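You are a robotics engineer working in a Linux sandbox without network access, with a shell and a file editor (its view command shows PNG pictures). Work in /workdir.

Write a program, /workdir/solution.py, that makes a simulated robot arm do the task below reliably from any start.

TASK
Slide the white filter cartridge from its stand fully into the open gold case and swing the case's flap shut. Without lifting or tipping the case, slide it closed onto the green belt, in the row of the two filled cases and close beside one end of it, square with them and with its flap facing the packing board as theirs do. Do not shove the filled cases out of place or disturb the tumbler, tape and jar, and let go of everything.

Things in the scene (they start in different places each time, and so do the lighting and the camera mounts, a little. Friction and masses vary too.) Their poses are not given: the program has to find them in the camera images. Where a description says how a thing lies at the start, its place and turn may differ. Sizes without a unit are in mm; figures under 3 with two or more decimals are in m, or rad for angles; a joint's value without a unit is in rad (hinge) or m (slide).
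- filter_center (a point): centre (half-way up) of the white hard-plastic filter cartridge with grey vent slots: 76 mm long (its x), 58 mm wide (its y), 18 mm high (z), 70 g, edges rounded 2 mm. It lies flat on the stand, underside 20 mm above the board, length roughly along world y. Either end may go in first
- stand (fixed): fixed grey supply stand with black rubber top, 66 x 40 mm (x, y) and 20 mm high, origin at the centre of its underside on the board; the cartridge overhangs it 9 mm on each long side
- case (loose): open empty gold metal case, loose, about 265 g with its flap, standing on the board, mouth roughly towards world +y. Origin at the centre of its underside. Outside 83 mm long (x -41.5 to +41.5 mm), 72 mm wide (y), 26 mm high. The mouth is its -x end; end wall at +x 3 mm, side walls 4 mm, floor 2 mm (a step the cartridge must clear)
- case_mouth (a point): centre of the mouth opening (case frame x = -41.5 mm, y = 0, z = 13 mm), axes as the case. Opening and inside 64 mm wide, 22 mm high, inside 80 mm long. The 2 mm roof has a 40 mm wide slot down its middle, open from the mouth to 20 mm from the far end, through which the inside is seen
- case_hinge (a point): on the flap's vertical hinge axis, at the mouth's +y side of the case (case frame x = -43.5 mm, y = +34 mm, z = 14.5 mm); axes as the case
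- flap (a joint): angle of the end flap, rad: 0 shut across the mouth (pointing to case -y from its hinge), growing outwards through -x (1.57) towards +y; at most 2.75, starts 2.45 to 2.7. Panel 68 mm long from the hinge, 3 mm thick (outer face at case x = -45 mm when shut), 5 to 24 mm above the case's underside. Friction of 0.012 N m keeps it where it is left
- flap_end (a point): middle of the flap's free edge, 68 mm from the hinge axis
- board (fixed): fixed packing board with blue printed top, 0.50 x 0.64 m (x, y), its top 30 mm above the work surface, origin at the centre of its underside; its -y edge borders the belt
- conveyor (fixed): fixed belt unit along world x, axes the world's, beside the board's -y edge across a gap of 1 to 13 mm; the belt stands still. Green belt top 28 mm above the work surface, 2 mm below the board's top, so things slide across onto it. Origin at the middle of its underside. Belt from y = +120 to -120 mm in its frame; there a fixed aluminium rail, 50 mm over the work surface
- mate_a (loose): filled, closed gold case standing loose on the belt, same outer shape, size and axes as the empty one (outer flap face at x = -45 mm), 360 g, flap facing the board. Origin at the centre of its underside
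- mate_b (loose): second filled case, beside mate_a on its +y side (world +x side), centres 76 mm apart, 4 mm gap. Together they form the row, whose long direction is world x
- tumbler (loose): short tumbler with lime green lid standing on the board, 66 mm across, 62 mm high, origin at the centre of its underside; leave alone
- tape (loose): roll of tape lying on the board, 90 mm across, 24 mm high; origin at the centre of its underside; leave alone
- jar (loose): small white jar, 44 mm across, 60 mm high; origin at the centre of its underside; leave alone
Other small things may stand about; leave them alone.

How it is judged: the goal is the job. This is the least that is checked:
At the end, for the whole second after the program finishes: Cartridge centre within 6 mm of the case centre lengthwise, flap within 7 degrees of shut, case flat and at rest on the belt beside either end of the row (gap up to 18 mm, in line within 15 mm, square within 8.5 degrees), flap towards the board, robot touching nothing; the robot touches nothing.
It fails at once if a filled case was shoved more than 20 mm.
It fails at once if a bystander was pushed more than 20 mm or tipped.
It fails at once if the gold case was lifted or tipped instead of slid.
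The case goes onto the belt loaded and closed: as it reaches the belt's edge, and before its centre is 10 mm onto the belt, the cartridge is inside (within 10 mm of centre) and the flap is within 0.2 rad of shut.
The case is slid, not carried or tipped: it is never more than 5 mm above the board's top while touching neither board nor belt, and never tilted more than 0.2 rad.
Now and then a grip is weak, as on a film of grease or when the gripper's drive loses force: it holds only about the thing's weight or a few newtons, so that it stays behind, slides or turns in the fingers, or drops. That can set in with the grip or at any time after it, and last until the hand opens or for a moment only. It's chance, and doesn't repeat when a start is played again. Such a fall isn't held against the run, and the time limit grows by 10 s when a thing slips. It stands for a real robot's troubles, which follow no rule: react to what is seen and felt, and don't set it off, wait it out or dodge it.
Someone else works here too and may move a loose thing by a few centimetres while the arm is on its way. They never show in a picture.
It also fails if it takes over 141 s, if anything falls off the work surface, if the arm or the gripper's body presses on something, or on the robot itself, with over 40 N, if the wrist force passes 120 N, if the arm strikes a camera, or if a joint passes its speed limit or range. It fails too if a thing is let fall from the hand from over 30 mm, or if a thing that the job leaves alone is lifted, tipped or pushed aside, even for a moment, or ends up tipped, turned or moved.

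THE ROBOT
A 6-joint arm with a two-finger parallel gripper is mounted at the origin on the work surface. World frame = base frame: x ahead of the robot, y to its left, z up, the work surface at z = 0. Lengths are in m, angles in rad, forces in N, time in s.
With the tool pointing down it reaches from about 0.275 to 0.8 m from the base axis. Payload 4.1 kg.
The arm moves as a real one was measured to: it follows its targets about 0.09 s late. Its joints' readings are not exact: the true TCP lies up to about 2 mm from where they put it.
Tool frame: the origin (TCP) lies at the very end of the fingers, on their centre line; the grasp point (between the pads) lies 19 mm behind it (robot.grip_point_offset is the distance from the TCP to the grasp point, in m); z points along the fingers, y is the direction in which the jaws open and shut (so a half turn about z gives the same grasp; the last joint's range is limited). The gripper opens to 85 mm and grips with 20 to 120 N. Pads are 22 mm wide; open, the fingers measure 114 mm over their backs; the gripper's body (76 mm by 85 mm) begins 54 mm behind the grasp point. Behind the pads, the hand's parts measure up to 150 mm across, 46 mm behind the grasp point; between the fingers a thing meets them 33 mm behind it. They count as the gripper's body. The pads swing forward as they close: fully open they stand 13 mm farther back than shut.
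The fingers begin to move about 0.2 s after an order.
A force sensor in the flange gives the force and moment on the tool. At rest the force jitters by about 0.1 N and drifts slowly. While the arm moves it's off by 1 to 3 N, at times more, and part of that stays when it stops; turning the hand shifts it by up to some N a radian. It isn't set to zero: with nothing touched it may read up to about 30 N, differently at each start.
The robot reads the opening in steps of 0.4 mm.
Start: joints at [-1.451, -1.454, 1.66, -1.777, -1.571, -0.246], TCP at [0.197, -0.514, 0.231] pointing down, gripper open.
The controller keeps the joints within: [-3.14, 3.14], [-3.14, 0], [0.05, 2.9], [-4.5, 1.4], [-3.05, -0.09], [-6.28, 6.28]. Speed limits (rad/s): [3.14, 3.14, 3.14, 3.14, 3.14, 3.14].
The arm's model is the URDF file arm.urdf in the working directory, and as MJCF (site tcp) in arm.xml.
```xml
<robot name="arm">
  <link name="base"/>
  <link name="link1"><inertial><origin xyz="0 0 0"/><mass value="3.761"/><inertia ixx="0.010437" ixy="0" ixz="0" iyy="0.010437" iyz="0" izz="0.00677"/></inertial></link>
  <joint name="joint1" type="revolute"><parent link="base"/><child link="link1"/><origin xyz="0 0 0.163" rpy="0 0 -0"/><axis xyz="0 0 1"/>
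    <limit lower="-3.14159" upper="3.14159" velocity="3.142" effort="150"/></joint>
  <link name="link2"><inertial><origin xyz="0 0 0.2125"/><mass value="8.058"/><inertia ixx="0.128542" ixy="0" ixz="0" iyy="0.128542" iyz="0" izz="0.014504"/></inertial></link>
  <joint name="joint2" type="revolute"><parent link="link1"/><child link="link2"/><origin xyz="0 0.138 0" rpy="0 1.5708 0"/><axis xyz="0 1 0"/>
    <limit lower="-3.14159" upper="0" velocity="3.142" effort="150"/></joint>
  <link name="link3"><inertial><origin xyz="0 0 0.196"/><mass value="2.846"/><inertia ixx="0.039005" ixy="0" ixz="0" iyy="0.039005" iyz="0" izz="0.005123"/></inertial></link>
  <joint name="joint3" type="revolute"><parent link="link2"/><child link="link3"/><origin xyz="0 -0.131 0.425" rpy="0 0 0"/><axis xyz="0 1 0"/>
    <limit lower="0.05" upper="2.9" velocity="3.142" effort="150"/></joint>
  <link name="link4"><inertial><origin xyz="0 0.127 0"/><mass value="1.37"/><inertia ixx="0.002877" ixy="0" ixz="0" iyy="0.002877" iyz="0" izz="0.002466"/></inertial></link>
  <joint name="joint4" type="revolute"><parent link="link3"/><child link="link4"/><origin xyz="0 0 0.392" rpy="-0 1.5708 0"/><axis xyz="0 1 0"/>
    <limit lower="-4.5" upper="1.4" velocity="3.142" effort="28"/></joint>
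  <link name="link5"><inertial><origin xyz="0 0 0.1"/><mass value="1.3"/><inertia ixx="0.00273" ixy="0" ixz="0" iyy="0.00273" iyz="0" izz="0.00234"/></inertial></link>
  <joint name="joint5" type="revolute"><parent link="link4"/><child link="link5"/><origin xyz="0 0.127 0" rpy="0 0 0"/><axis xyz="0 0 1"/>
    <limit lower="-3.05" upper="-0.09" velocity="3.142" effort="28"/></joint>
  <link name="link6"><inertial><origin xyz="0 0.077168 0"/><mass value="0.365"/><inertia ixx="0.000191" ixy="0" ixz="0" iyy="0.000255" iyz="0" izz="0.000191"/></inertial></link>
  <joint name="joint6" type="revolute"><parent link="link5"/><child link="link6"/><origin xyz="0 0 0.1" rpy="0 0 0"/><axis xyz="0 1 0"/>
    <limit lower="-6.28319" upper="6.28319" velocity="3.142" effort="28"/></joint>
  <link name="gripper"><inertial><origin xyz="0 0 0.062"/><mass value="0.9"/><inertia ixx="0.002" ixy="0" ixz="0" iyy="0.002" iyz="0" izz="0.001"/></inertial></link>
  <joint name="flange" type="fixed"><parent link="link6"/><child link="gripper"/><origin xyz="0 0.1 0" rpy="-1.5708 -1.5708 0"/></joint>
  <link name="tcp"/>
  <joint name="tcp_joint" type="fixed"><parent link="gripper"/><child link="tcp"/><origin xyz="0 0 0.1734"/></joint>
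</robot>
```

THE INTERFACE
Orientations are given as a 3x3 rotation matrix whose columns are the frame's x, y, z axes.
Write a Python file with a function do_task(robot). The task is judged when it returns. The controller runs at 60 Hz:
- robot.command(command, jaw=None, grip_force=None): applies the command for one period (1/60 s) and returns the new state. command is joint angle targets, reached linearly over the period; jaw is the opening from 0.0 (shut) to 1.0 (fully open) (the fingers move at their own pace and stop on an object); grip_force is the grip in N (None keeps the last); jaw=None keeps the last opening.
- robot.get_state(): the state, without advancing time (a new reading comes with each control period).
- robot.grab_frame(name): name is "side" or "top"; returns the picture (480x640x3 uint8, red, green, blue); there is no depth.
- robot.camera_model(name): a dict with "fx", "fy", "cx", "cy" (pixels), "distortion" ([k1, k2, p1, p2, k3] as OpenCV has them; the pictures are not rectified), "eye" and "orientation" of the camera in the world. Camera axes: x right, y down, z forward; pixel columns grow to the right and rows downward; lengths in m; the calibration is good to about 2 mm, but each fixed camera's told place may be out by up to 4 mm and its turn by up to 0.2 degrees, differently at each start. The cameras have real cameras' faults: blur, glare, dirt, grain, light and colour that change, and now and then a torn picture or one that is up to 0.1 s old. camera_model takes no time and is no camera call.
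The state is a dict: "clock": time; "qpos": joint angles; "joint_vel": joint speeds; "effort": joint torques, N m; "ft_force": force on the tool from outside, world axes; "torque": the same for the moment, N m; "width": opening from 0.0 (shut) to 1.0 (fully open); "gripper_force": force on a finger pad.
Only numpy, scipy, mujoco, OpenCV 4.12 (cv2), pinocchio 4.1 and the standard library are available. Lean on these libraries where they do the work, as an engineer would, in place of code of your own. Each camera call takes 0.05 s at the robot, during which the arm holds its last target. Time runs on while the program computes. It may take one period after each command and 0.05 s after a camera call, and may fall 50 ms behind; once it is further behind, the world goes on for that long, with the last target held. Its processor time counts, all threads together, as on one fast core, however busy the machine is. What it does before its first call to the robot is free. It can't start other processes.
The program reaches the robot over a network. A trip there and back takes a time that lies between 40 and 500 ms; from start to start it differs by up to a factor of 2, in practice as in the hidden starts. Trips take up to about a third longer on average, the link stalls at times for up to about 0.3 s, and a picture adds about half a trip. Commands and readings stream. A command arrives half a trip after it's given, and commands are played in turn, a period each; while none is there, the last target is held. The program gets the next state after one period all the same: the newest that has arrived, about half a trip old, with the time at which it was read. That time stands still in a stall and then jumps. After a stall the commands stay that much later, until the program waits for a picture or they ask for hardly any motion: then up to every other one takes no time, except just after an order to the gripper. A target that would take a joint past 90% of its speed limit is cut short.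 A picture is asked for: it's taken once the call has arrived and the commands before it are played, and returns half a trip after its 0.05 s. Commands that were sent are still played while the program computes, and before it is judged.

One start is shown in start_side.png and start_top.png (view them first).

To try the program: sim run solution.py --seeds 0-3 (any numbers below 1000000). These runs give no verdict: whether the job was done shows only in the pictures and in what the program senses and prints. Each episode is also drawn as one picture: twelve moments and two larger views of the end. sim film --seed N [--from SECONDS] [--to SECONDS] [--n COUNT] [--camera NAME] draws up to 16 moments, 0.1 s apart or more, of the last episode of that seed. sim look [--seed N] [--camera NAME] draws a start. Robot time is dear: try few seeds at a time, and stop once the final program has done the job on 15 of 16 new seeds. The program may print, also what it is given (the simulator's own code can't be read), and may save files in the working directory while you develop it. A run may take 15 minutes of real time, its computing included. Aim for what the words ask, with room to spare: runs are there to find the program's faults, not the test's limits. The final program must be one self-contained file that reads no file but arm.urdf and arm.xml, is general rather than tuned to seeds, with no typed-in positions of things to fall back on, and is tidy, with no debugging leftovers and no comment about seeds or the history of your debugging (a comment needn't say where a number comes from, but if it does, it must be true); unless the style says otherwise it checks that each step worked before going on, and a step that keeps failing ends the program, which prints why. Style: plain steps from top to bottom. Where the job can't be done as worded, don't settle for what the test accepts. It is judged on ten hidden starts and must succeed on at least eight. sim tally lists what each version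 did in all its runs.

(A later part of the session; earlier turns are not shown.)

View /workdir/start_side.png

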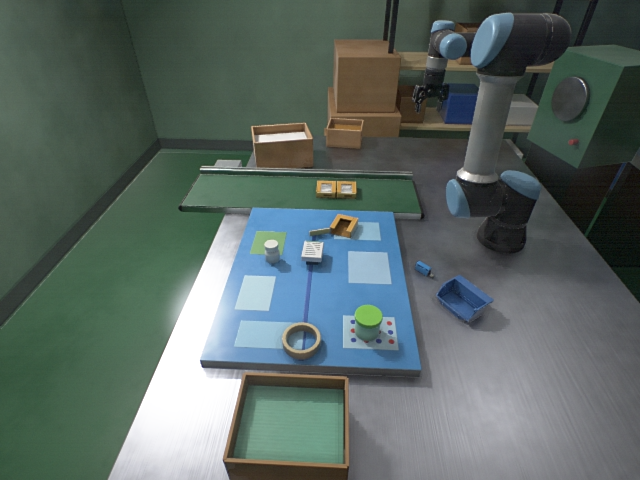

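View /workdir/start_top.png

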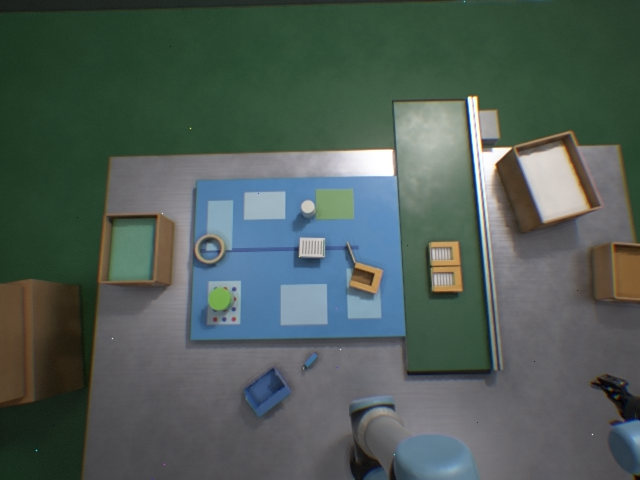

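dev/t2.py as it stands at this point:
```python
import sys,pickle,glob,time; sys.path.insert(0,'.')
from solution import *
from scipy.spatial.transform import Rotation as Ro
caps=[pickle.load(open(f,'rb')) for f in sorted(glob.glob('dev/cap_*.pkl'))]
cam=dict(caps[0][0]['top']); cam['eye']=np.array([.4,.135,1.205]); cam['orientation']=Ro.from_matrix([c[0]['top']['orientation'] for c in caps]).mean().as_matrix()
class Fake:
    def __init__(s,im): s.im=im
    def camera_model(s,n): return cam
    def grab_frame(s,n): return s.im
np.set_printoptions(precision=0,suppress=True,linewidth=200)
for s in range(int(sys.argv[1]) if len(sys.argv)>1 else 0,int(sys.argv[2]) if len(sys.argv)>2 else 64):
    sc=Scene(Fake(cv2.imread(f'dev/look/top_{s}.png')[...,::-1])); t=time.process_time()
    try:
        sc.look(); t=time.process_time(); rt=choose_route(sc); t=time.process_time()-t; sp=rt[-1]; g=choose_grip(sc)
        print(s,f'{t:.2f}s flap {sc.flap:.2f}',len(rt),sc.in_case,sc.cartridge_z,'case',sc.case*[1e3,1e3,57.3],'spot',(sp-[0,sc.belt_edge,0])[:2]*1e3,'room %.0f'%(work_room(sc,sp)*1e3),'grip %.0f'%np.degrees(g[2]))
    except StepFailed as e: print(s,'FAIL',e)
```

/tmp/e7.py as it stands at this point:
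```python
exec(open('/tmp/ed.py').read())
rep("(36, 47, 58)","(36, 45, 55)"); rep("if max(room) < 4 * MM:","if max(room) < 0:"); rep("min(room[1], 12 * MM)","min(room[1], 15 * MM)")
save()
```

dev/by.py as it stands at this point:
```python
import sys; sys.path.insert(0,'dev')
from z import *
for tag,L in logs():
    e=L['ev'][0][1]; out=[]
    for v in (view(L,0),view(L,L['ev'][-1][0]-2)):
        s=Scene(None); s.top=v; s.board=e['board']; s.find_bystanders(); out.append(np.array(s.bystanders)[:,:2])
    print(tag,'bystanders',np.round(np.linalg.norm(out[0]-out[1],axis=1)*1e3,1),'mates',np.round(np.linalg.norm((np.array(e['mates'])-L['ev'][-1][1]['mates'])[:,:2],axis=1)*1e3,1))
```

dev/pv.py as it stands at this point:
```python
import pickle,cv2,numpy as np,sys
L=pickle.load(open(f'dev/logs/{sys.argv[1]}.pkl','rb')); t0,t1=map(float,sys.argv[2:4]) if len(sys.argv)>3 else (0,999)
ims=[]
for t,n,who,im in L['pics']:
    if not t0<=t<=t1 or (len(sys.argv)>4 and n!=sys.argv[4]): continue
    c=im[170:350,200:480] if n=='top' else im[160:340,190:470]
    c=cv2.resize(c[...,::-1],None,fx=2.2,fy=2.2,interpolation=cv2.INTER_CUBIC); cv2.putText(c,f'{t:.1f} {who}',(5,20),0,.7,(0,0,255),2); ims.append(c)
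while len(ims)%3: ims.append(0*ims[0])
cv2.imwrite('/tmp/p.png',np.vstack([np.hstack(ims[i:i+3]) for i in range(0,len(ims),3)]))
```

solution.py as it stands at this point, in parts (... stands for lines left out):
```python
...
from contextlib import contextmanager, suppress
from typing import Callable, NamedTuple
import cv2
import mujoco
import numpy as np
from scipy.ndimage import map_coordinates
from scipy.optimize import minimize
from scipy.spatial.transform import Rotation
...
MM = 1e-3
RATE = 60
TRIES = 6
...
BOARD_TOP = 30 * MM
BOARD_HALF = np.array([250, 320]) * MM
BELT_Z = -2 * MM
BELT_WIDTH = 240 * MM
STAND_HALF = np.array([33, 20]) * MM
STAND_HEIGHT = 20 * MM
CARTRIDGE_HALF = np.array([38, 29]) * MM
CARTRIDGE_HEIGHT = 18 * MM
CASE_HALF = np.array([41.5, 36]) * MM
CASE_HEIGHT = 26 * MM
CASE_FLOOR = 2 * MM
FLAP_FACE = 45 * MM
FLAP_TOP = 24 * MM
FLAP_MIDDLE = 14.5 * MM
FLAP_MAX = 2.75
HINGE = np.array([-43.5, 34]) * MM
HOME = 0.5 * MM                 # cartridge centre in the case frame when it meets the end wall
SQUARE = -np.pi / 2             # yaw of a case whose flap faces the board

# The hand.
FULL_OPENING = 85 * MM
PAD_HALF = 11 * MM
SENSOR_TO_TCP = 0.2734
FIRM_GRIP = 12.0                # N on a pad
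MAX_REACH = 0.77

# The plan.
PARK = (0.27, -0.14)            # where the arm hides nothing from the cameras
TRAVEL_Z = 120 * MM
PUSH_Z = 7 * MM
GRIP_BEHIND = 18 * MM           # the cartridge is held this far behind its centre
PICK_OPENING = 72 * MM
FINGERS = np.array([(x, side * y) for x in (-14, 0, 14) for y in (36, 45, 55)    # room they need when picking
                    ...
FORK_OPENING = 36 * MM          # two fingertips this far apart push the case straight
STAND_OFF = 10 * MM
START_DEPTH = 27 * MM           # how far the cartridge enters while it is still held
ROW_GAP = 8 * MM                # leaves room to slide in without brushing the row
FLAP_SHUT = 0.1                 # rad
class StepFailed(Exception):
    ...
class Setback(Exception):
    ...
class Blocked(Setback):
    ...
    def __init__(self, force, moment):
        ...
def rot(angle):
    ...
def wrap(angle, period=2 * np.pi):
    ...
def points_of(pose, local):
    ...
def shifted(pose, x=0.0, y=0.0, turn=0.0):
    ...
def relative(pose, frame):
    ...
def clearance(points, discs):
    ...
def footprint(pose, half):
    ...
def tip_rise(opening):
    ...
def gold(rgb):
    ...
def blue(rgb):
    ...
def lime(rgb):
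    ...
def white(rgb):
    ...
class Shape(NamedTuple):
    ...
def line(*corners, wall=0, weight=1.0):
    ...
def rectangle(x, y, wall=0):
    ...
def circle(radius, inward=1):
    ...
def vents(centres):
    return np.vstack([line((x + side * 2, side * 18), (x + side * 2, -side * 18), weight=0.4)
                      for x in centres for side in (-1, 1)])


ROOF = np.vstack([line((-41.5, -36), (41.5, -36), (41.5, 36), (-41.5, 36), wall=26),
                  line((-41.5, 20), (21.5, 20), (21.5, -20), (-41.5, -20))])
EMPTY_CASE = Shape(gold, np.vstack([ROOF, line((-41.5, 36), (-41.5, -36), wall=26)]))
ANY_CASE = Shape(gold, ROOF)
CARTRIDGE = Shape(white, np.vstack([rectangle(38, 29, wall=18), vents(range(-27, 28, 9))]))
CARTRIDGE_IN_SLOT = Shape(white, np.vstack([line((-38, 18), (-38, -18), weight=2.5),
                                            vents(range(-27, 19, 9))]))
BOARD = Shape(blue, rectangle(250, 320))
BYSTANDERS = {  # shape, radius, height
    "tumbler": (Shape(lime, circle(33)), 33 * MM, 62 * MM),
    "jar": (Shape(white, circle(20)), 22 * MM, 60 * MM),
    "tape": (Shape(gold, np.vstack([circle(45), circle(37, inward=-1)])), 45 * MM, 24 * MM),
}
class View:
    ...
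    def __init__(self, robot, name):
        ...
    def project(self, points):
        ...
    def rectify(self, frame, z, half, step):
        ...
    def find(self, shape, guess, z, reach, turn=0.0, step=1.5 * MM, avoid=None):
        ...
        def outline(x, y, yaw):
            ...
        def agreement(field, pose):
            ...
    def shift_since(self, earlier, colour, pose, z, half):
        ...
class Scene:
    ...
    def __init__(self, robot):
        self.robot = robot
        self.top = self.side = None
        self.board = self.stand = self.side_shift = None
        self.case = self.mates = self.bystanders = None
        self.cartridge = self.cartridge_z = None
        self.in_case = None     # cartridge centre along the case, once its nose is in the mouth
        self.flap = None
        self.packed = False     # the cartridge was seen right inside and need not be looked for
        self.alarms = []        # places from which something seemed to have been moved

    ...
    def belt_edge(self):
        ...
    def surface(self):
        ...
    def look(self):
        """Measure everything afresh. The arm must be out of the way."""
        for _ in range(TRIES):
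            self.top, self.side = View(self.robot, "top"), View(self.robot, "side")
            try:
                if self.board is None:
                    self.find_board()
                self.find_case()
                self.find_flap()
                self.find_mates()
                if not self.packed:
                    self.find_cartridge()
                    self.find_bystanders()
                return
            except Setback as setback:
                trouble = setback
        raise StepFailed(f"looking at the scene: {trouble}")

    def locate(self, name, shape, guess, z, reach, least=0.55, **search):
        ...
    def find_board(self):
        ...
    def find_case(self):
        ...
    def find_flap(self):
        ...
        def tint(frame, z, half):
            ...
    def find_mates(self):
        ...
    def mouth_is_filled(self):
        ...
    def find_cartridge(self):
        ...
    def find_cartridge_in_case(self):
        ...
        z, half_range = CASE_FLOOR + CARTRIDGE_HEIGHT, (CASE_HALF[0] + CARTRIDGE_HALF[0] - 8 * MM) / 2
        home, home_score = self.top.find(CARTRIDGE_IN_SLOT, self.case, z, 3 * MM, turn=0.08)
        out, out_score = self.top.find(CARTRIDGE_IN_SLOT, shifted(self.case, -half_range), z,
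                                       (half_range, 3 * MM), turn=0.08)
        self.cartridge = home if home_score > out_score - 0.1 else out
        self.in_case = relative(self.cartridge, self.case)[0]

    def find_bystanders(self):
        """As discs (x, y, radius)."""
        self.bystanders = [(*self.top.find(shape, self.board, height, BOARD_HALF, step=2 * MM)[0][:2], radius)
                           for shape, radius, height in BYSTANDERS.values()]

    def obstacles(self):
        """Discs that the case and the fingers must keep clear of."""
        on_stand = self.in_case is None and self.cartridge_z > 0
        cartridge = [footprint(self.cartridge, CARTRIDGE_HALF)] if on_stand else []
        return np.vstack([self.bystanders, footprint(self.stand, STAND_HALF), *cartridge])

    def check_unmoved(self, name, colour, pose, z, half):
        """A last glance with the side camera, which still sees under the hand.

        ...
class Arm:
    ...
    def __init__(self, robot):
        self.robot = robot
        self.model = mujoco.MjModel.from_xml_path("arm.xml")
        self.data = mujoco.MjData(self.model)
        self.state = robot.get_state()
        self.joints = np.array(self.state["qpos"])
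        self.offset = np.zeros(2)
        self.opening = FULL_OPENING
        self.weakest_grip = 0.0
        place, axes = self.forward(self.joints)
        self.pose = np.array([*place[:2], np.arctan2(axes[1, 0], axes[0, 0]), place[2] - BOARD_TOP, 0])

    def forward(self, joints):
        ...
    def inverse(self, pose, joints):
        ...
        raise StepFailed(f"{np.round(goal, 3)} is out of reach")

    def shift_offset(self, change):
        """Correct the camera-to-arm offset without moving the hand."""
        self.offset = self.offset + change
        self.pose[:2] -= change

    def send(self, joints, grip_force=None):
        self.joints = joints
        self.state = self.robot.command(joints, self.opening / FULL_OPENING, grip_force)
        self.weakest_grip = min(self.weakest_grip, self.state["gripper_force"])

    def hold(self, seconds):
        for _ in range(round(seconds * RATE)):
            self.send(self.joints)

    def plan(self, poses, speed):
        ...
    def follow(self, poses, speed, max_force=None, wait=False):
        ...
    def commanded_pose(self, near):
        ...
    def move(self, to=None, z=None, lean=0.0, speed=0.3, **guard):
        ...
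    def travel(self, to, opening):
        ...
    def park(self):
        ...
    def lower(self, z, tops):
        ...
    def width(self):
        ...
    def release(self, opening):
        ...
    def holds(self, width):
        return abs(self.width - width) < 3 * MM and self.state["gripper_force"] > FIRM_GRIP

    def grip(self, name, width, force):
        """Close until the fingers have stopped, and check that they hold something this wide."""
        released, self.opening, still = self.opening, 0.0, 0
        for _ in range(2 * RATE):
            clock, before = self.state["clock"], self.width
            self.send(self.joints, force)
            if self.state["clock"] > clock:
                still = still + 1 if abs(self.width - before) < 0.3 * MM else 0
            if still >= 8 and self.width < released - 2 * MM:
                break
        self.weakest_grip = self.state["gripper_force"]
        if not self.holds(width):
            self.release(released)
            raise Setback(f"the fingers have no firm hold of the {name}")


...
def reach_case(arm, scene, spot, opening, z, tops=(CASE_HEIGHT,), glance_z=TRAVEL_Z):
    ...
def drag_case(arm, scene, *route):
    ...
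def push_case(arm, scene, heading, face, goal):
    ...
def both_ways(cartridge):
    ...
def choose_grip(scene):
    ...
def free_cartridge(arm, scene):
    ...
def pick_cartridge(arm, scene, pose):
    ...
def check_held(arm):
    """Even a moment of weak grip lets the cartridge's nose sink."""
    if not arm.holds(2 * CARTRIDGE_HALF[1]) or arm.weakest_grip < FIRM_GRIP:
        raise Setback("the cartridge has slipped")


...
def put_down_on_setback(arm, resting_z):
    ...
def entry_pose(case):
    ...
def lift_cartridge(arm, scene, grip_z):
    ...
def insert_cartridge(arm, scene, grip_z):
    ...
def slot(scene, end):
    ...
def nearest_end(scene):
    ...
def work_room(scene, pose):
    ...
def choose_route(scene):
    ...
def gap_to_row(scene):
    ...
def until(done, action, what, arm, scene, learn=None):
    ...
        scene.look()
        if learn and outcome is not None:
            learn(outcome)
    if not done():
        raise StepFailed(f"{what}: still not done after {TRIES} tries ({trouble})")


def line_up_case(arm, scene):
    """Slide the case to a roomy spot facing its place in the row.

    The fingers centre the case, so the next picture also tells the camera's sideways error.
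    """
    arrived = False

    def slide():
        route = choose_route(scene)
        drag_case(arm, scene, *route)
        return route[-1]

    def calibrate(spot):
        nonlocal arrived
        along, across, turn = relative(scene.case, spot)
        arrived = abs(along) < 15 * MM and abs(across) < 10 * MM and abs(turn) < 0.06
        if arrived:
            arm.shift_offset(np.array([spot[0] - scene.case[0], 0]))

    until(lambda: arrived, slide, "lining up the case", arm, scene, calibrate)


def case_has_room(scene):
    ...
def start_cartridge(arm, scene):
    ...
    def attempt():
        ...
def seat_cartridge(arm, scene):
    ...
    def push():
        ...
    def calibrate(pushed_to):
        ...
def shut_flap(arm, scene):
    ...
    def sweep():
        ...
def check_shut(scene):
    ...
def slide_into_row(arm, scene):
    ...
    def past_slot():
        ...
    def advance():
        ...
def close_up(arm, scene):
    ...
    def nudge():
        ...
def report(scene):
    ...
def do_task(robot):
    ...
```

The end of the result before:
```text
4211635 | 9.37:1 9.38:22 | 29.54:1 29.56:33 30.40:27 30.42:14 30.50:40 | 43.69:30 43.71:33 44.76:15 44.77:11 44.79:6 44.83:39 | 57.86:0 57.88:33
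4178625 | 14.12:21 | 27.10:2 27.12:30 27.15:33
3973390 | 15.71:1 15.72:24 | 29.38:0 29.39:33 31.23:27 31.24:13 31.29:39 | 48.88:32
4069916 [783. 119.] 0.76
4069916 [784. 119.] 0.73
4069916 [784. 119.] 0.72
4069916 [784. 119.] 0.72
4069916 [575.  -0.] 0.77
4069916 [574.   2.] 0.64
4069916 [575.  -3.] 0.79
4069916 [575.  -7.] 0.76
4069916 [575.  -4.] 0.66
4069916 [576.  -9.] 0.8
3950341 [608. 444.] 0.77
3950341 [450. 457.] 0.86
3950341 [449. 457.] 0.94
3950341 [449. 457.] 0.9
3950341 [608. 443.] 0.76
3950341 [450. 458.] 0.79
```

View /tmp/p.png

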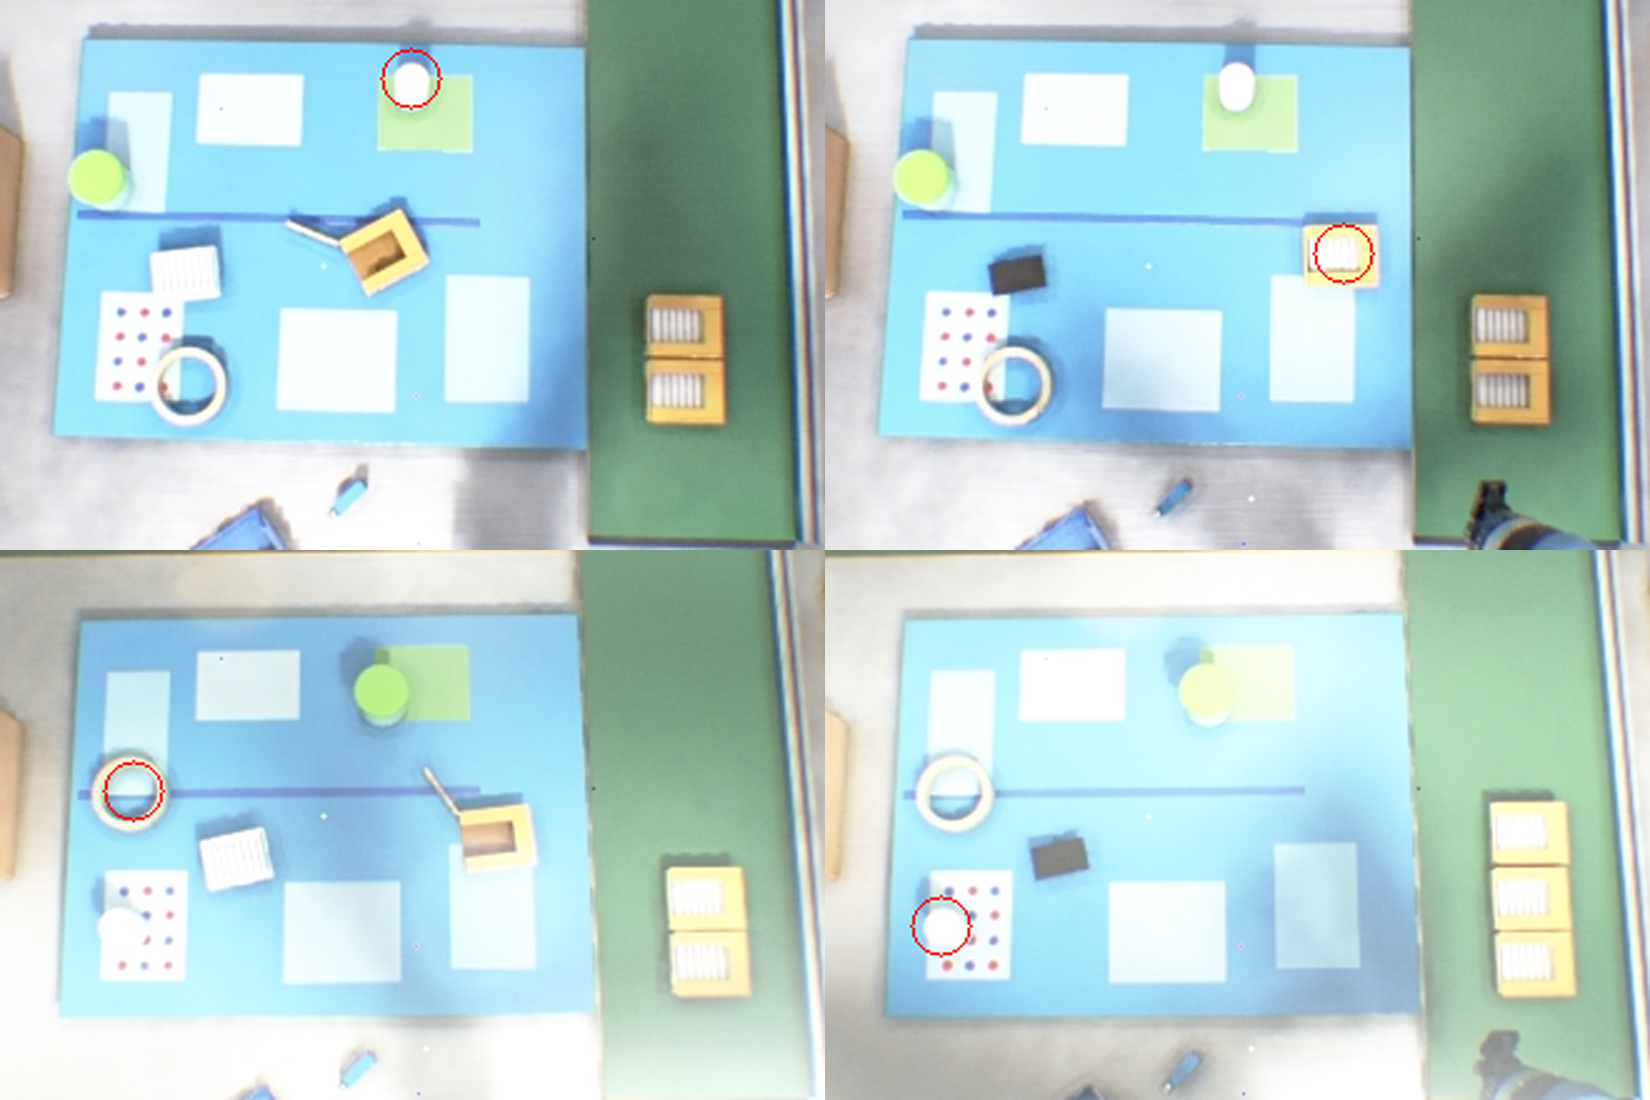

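```bash
cd /workdir; cat > /tmp/e12.py <<'E'
exec(open('/tmp/ed.py').read())
func('find_bystanders','''
    def find_bystanders(self):
        """As discs (x, y, radius). Each is looked for away from the things found before it."""
        taken, self.bystanders = [(*self.case[:2], 55 * MM), (*self.cartridge[:2], 45 * MM)], []
        for shape, radius, height in BYSTANDERS.values():
            pose, _ = self.top.find(shape, self.board, height, BOARD_HALF, step=2 * MM, avoid=taken)
            self.bystanders.append((*pose[:2], radius))
            taken.append((*pose[:2], radius + 15 * MM))
''','    ')
j='''    "jar": (Shape(white, circle(20)), 22 * MM, 60 * MM),\n'''
rep(j,''); rep("45 * MM, 24 * MM),\n","45 * MM, 24 * MM),\n"+j)
rep("FIRM_GRIP = 12.0                # N on a pad","FIRM_GRIP = 0.7                 # share of the ordered force that a pad must still feel")
rep("        self.weakest_grip = 0.0\n","        self.grip_force = 20.0\n        self.weakest_grip = 0.0     # least pad force since the last grip\n")
rep("def send(self, joints, grip_force=None):","def send(self, joints):")
rep("self.opening / FULL_OPENING, grip_force)","self.opening / FULL_OPENING, self.grip_force)")
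rep("self.send(self.joints, force)","self.send(self.joints)")
rep("        released, self.opening, still = self.opening, 0.0, 0\n","        released, still = self.opening, 0\n        self.opening, self.grip_force = 0.0, force\n")
rep('self.state["gripper_force"] > FIRM_GRIP','self.state["gripper_force"] > FIRM_GRIP * self.grip_force')
rep("arm.weakest_grip < FIRM_GRIP:","arm.weakest_grip < FIRM_GRIP * arm.grip_force:")
rep('''        self.board = self.stand = self.side_shift = None
''','''        self.board = self.stand = None
        self.side_shift = None  # where the side camera sees the board, less where the top one does
''')
rep("# the cartridge was seen right inside and need not be looked for","# the cartridge was seen fully inside and need not be looked for")
rep('''def line_up_case''','''def line_up_case''')
save()
E
python3 /tmp/e12.py; sed -i "s/s.board=e\['board'\];/s.board=e['board']; ee=e if not out else L['ev'][-1][1]; s.case=ee['case']; s.cartridge=ee['cartridge'];/" dev/by.py; python3 dev/by.py; python3 dev/t2.py | grep -c FAIL; awk 'length>116' solution.py; sim run solution.py --seeds 200-203
```

```text
3971327 bystanders [0. 0. 0.] mates [0.  0.4]
3886120 bystanders [0.2 0.  0.2] mates [0.1 0.3]
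3979494 bystanders [0.1 0.1 0.1] mates [0.2 0.5]
4110427 bystanders [0.1 0.  0. ] mates [0.1 0. ]
4069916 bystanders [0.3 0.3 0.3] mates [0.2 0.1]
4191526 bystanders [0.1 0.1 0. ] mates [0.1 0. ]
3950341 bystanders [  1.1   1.3 312.2] mates [0.1 0.5]
4077666 bystanders [0.  0.  0.1] mates [0.1 0.3]
3961439 bystanders [0.1 0.1 0.2] mates [0.3 0.3]
3962900 bystanders [0.1 0.  0. ] mates [0.5 0. ]
4236327 bystanders [0.1 0.  0. ] mates [0. 0.]
3880938 bystanders [0.1 0.  0. ] mates [0.1 0.1]
4211635 bystanders [0.1 0.  0. ] mates [0.  0.3]
4178625 bystanders [0.1 0.  0. ] mates [0.  0.4]
3973390 bystanders [0. 0. 0.] mates [0.1 0. ]
0
seed 200: ran (77.48 s, 2.73 s of it while the program computed)
  peaks (forces smoothed over 0.04 s; joint_speed as a share of its limit): {'wrist_N': 15.96, 'joint_speed': 0.57}
  printed:
    Done: gap 6.6 mm, out of line 1.5 mm, turned 0.3 deg, flap 0 deg, cartridge 0.3 mm from the centre
seed 201: ran (72.83 s, 2.64 s of it while the program computed)
  peaks (forces smoothed over 0.04 s; joint_speed as a share of its limit): {'wrist_N': 5.69, 'joint_speed': 0.56}
  printed:
    Done: gap 8.0 mm, out of line 0.6 mm, turned -0.6 deg, flap 0 deg, cartridge 0.3 mm from the centre
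seed 202: ran (98.11 s, 3.93 s of it while the program computed)
  peaks (forces smoothed over 0.04 s; joint_speed as a share of its limit): {'wrist_N': 7.71, 'joint_speed': 0.57}
  printed:
    lining up the case: the grip on the case has gone weak
    starting the cartridge: the hand met something (9 N)
    Done: gap 7.8 mm, out of line 1.1 mm, turned -0.1 deg, flap 2 deg, cartridge 0.5 mm from the centre
seed 203: ran (104.93 s, 4.57 s of it while the program computed)
  peaks (forces smoothed over 0.04 s; joint_speed as a share of its limit): {'wrist_N': 7.78, 'joint_speed': 0.57}; upsets: ['case was moved 23 mm at 4.7 s']
  printed:
    lining up the case: the case seems to have been moved
    starting the cartridge: the cartridge seems to have been moved
    starting the cartridge: the cartridge has slipped
    Done: gap 6.5 mm, out of line 1.0 mm, turned 0.0 deg, flap 0 deg, cartridge 0.1 mm from the centre
seed 200 drawn, picture: /workdir/pics/film_36_200.png
seed 201 drawn, picture: /workdir/pics/film_36_201.png
seed 202 drawn, picture: /workdir/pics/film_36_202.png
seed 203 drawn, picture: /workdir/pics/film_36_203.png
4 run
```

```bash
cd /workdir; sim run solution.py --seeds 204-207; sim run solution.py --seeds 208-211
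```

```text
seed 204: ran (94.91 s, 3.17 s of it while the program computed)
  peaks (forces smoothed over 0.04 s; joint_speed as a share of its limit): {'wrist_N': 6.02, 'joint_speed': 0.56}
  printed:
    starting the cartridge: the cartridge has slipped
    Done: gap 8.4 mm, out of line 0.6 mm, turned 0.2 deg, flap 0 deg, cartridge 0.7 mm from the centre
seed 205: ran (80.58 s, 3.31 s of it while the program computed)
  peaks (forces smoothed over 0.04 s; joint_speed as a share of its limit): {'wrist_N': 11.77, 'joint_speed': 0.56}; upsets: ['case was moved 21 mm at 3.8 s']
  printed:
    lining up the case: the case seems to have been moved
    Done: gap 8.1 mm, out of line 1.3 mm, turned 0.2 deg, flap 0 deg, cartridge -0.1 mm from the centre
seed 206: ran (82.63 s, 3.4 s of it while the program computed)
  peaks (forces smoothed over 0.04 s; joint_speed as a share of its limit): {'wrist_N': 7.38, 'joint_speed': 0.57}; upsets: ['case was moved 22 mm at 4.3 s']
  printed:
    lining up the case: the case seems to have been moved
    Done: gap 7.2 mm, out of line -0.3 mm, turned 0.3 deg, flap 0 deg, cartridge 0.9 mm from the centre
seed 207: ran (98.43 s, 3.85 s of it while the program computed)
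  peaks (forces smoothed over 0.04 s; joint_speed as a share of its limit): {'wrist_N': 9.04, 'joint_speed': 0.56}; upsets: ['case was moved 16 mm at 3.9 s']
  printed:
    lining up the case: the case seems to have been moved
    starting the cartridge: the cartridge has slipped
    Done: gap 8.9 mm, out of line 1.3 mm, turned -0.5 deg, flap 0 deg, cartridge -0.0 mm from the centre
seed 204 drawn, picture: /workdir/pics/film_40_204.png
seed 205 drawn, picture: /workdir/pics/film_40_205.png
seed 206 drawn, picture: /workdir/pics/film_40_206.png
seed 207 drawn, picture: /workdir/pics/film_40_207.png
4 run
seed 208: ran (73.28 s, 2.73 s of it while the program computed)
  peaks (forces smoothed over 0.04 s; joint_speed as a share of its limit): {'wrist_N': 4.38, 'joint_speed': 0.57}
  printed:
    Done: gap 8.4 mm, out of line 1.2 mm, turned -0.1 deg, flap 0 deg, cartridge -0.2 mm from the centre
seed 209: ran (101.7 s, 3.92 s of it while the program computed)
  peaks (forces smoothed over 0.04 s; joint_speed as a share of its limit): {'wrist_N': 58.03, 'joint_speed': 0.56}
  printed:
    starting the cartridge: the cartridge has slipped
    starting the cartridge: the cartridge has slipped
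    Done: gap 7.6 mm, out of line 1.0 mm, turned 0.1 deg, flap 0 deg, cartridge 0.3 mm from the centre
seed 210: ran (80.58 s, 3.36 s of it while the program computed)
  peaks (forces smoothed over 0.04 s; joint_speed as a share of its limit): {'wrist_N': 4.88, 'joint_speed': 0.56}; upsets: ['case was moved 23 mm at 4.3 s']
  printed:
    lining up the case: the case seems to have been moved
    Done: gap 8.3 mm, out of line 1.2 mm, turned -0.4 deg, flap 0 deg, cartridge 0.2 mm from the centre
seed 211: ran (91.45 s, 3.49 s of it while the program computed)
  peaks (forces smoothed over 0.04 s; joint_speed as a share of its limit): {'wrist_N': 6.22, 'joint_speed': 0.57}; upsets: ['case was moved 22 mm at 4.2 s']
  printed:
    lining up the case: the case seems to have been moved
    Done: gap 7.9 mm, out of line -0.0 mm, turned -0.6 deg, flap 0 deg, cartridge 0.3 mm from the centre
seed 208 drawn, picture: /workdir/pics/film_44_208.png
seed 209 drawn, picture: /workdir/pics/film_44_209.png
seed 210 drawn, picture: /workdir/pics/film_44_210.png
seed 211 drawn, picture: /workdir/pics/film_44_211.png
4 run
```

```bash
cd /workdir; sim film --seed 209 --from 19 --to 52 --n 16
```

View /workdir/pics/film_44_209.png

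```text
picture: /workdir/pics/part_1_209.png
```

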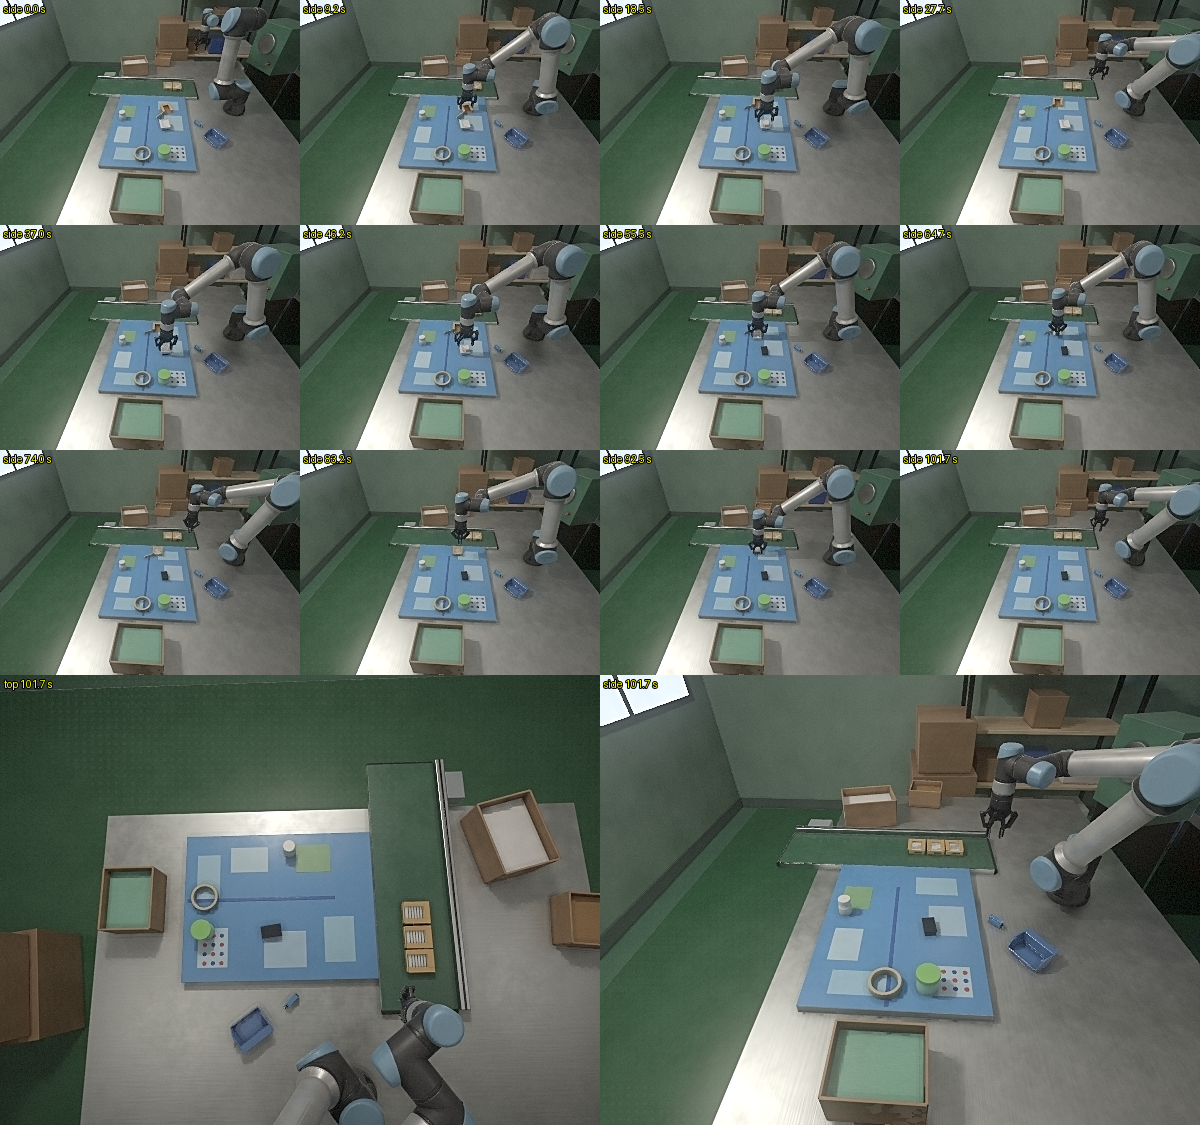

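View /workdir/pics/part_1_209.png

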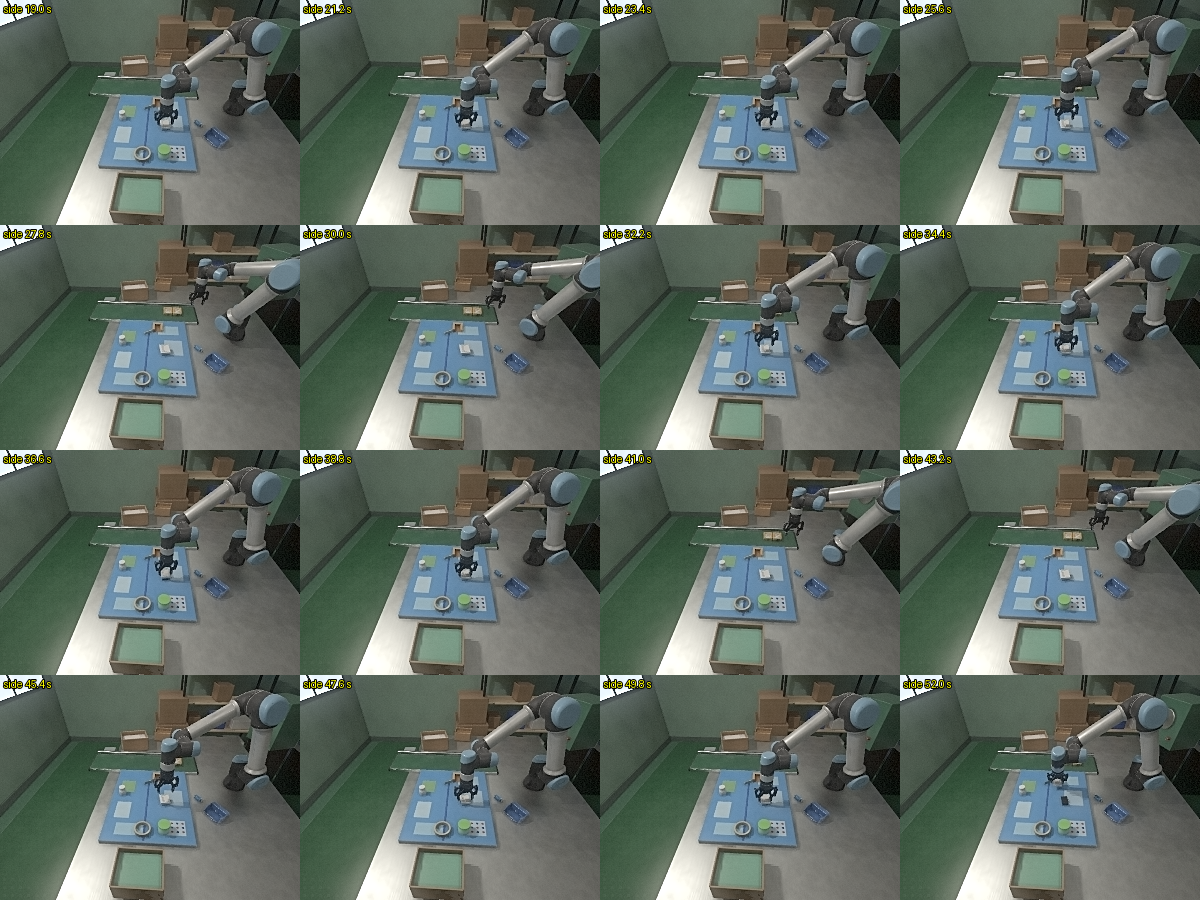

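```bash
cd /workdir; sim run solution.py --seeds 212-215; python3 - <<'E'
import cv2,glob,numpy as np
ims=[]
for s in range(200,216):
    im=cv2.imread(glob.glob(f'pics/film_*_{s}.png')[0]); c=cv2.resize(im[805:1010,160:470],None,fx=1.55,fy=1.55,interpolation=cv2.INTER_CUBIC); cv2.putText(c,str(s),(4,18),0,.6,(0,0,255),2); ims.append(c)
cv2.imwrite('/tmp/p.png',np.vstack([np.hstack(ims[i:i+4]) for i in range(0,16,4)]))
E
sim tally | tail -30
```

View /tmp/p.png

```bash
cd /workdir; sed -n 1,85p solution.py; grep -n -i "seed\|dbg\|debug\|pickle\|open(" solution.py; python3 - <<'E'
import ast,re
s=open('solution.py').read(); t=ast.parse(s)
names=[n.name for n in ast.walk(t) if isinstance(n,(ast.FunctionDef,ast.ClassDef))]+[x.id for n in t.body if isinstance(n,ast.Assign) for x in n.targets]
print('unused:',[n for n in names if len(re.findall(rf'\b{n}\b',s))<2], len(s.splitlines()))
E
```

```text
seed 212: ran (72.96 s, 2.64 s of it while the program computed)
  peaks (forces smoothed over 0.04 s; joint_speed as a share of its limit): {'wrist_N': 5.02, 'joint_speed': 0.57}
  printed:
    Done: gap 8.3 mm, out of line 0.8 mm, turned -0.3 deg, flap 0 deg, cartridge -0.1 mm from the centre
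seed 213: ran (89.74 s, 2.82 s of it while the program computed)
  peaks (forces smoothed over 0.04 s; joint_speed as a share of its limit): {'wrist_N': 9.39, 'joint_speed': 0.56}
  printed:
    Done: gap 8.7 mm, out of line 0.8 mm, turned -0.1 deg, flap 0 deg, cartridge 0.8 mm from the centre
seed 214: ran (90.22 s, 3.95 s of it while the program computed)
  peaks (forces smoothed over 0.04 s; joint_speed as a share of its limit): {'wrist_N': 5.09, 'joint_speed': 0.57}; upsets: ['case was moved 24 mm at 3.8 s']
  printed:
    lining up the case: the case seems to have been moved
    starting the cartridge: the cartridge has slipped
    Done: gap 9.1 mm, out of line 1.5 mm, turned -0.2 deg, flap 0 deg, cartridge -0.4 mm from the centre
seed 215: ran (75.96 s, 3.27 s of it while the program computed)
  peaks (forces smoothed over 0.04 s; joint_speed as a share of its limit): {'wrist_N': 5.57, 'joint_speed': 0.56}; upsets: ['case was moved 25 mm at 3.5 s']
  printed:
    lining up the case: the case seems to have been moved
    Done: gap 8.0 mm, out of line 0.8 mm, turned 0.1 deg, flap 0 deg, cartridge -0.4 mm from the centre
seed 212 drawn, picture: /workdir/pics/film_48_212.png
seed 213 drawn, picture: /workdir/pics/film_48_213.png
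seed 214 drawn, picture: /workdir/pics/film_48_214.png
seed 215 drawn, picture: /workdir/pics/film_48_215.png
4 run
versions 1-1: 4 runs
version 2, dev/e1.py: 1 runs, on seeds 0; peak wrist force 37 N, highest fall 0 mm, largest shift of a thing to be left alone 0 mm
version 3, dev/rec.py: 1 runs, on seeds 1; peak wrist force 12 N, highest fall 0 mm, largest shift of a thing to be left alone 0 mm
version 4, dev/rec.py: 4 runs, on seeds 2-5; peak wrist force 12 N, highest fall 0 mm, largest shift of a thing to be left alone 0 mm
version 5, dev/rec.py: 2 runs, on seeds 8,18; peak wrist force 6 N, highest fall 0 mm, largest shift of a thing to be left alone 0 mm
version 6, dev/rec.py: 4 runs, on seeds 9-12; peak wrist force 9 N, highest fall 0 mm, largest shift of a thing to be left alone 0 mm
version 7, dev/rec.py: 2 runs, on seeds 10,38; peak wrist force 48 N, highest fall 8 mm, largest shift of a thing to be left alone 0 mm
version 8, dev/rec.py: 1 runs, on seeds 10; peak wrist force 9 N, highest fall 7 mm, largest shift of a thing to be left alone 0 mm
version 9, dev/rec.py: 1 runs, on seeds 1; peak wrist force 12 N, highest fall 4 mm, largest shift of a thing to be left alone 0 mm
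version 10, solution.py: 8 runs, on seeds 100-107; peak wrist force 11 N, highest fall 0 mm, largest shift of a thing to be left alone 0 mm
version 11, dev/rec.py: 1 runs, on seeds 104; peak wrist force 11 N, highest fall 0 mm, largest shift of a thing to be left alone 0 mm
version 12, dev/rec.py: 3 runs, on seeds 27,33,104; peak wrist force 10 N, highest fall 0 mm, largest shift of a thing to be left alone 0 mm
version 13, solution.py as it stands: 16 runs, on seeds 200-215; peak wrist force 58 N, highest fall 0 mm, largest shift of a thing to be left alone 0 mm
```

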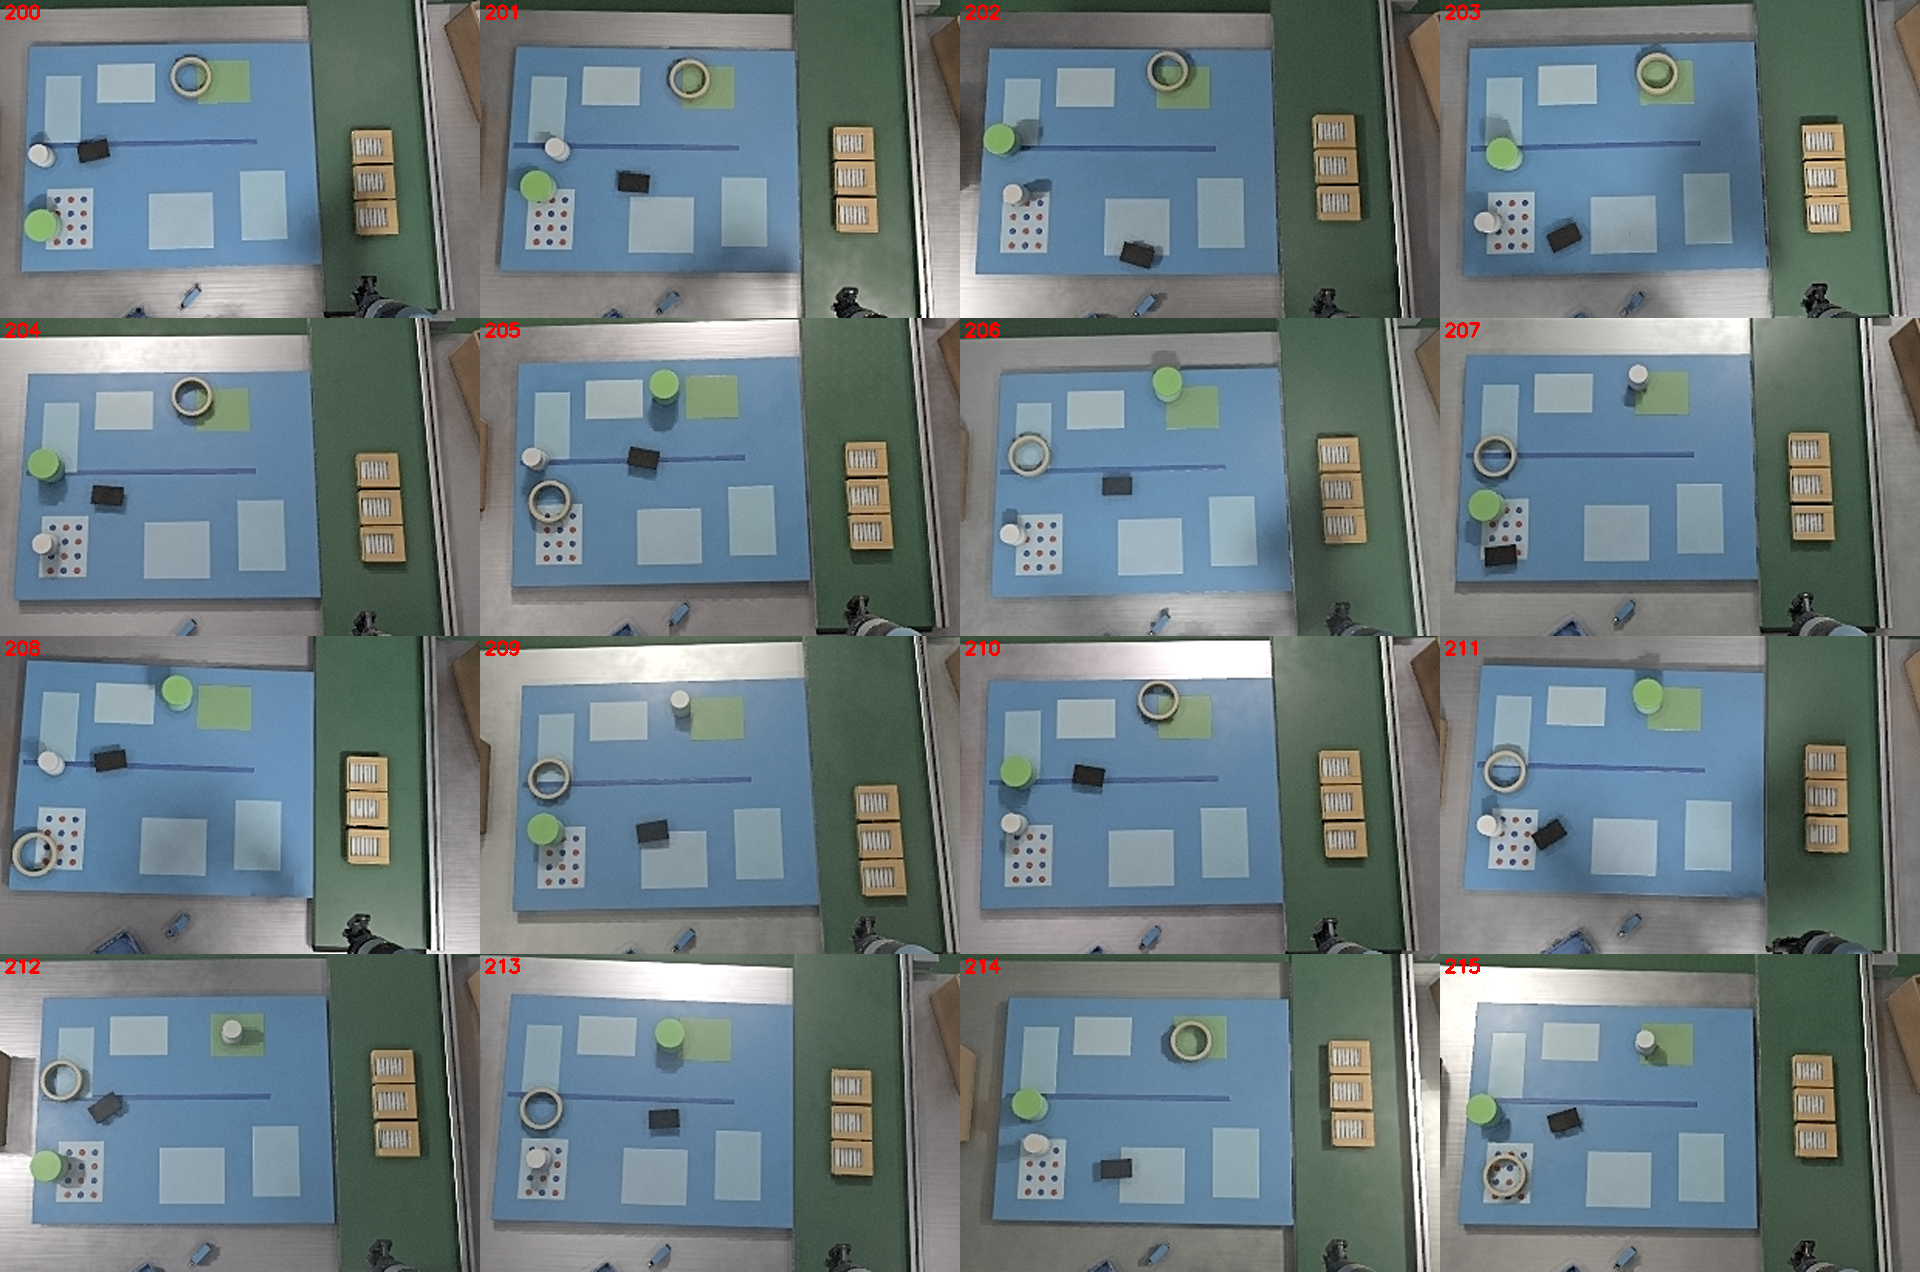

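```text
"""Load the filter cartridge into the gold case, shut the flap and slide the case into the row.

The steps are listed in do_task at the end of the file. Each one acts, looks at the result and
tries again if need be. Lengths are in m, heights count from the board's top, and a pose is
(x, y, yaw) as the top camera sees it; Arm.offset turns that into the arm's own coordinates.
"""
from contextlib import contextmanager, suppress
from typing import Callable, NamedTuple

import cv2
import mujoco
import numpy as np
from scipy.ndimage import map_coordinates
from scipy.optimize import minimize
from scipy.spatial.transform import Rotation

cv2.setNumThreads(1)

MM = 1e-3
RATE = 60
TRIES = 6

# The things.
BOARD_TOP = 30 * MM
BOARD_HALF = np.array([250, 320]) * MM
BELT_Z = -2 * MM
BELT_WIDTH = 240 * MM
STAND_HALF = np.array([33, 20]) * MM
STAND_HEIGHT = 20 * MM
CARTRIDGE_HALF = np.array([38, 29]) * MM
CARTRIDGE_HEIGHT = 18 * MM
CASE_HALF = np.array([41.5, 36]) * MM
CASE_HEIGHT = 26 * MM
CASE_FLOOR = 2 * MM
FLAP_FACE = 45 * MM
FLAP_TOP = 24 * MM
FLAP_MIDDLE = 14.5 * MM
FLAP_MAX = 2.75
HINGE = np.array([-43.5, 34]) * MM
HOME = 0.5 * MM                 # cartridge centre in the case frame when it meets the end wall
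SQUARE = -np.pi / 2             # yaw of a case whose flap faces the board

# The hand.
FULL_OPENING = 85 * MM
PAD_HALF = 11 * MM
SENSOR_TO_TCP = 0.2734
FIRM_GRIP = 0.7                 # share of the ordered force that a pad must still feel
MAX_REACH = 0.77

# The plan.
PARK = (0.27, -0.14)            # where the arm hides nothing from the cameras
TRAVEL_Z = 120 * MM
PUSH_Z = 7 * MM
GRIP_BEHIND = 18 * MM           # the cartridge is held this far behind its centre
PICK_OPENING = 72 * MM
FINGERS = np.array([(x, side * y) for x in (-14, 0, 14) for y in (36, 45, 55)    # room they need when picking
                    for side in (-1, 1)]) * MM
FORK_OPENING = 36 * MM          # two fingertips this far apart push the case straight
STAND_OFF = 10 * MM
START_DEPTH = 27 * MM           # how far the cartridge enters while it is still held
ROW_GAP = 8 * MM                # leaves room to slide in without brushing the row
FLAP_SHUT = 0.1                 # rad


class StepFailed(Exception):
    """The job cannot go on."""


class Setback(Exception):
    """One try went wrong; look again and retry."""


class Blocked(Setback):
    """The hand met something and has backed off."""

    def __init__(self, force, moment):
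        super().__init__(f"the hand met something ({np.linalg.norm(force):.0f} N)")
        self.force, self.moment = force, moment


# ---------------------------------------------------------------- plane geometry

def rot(angle):
    c, s = np.cos(angle), np.sin(angle)
    return np.array([[c, -s], [s, c]])
unused: [] 975
```

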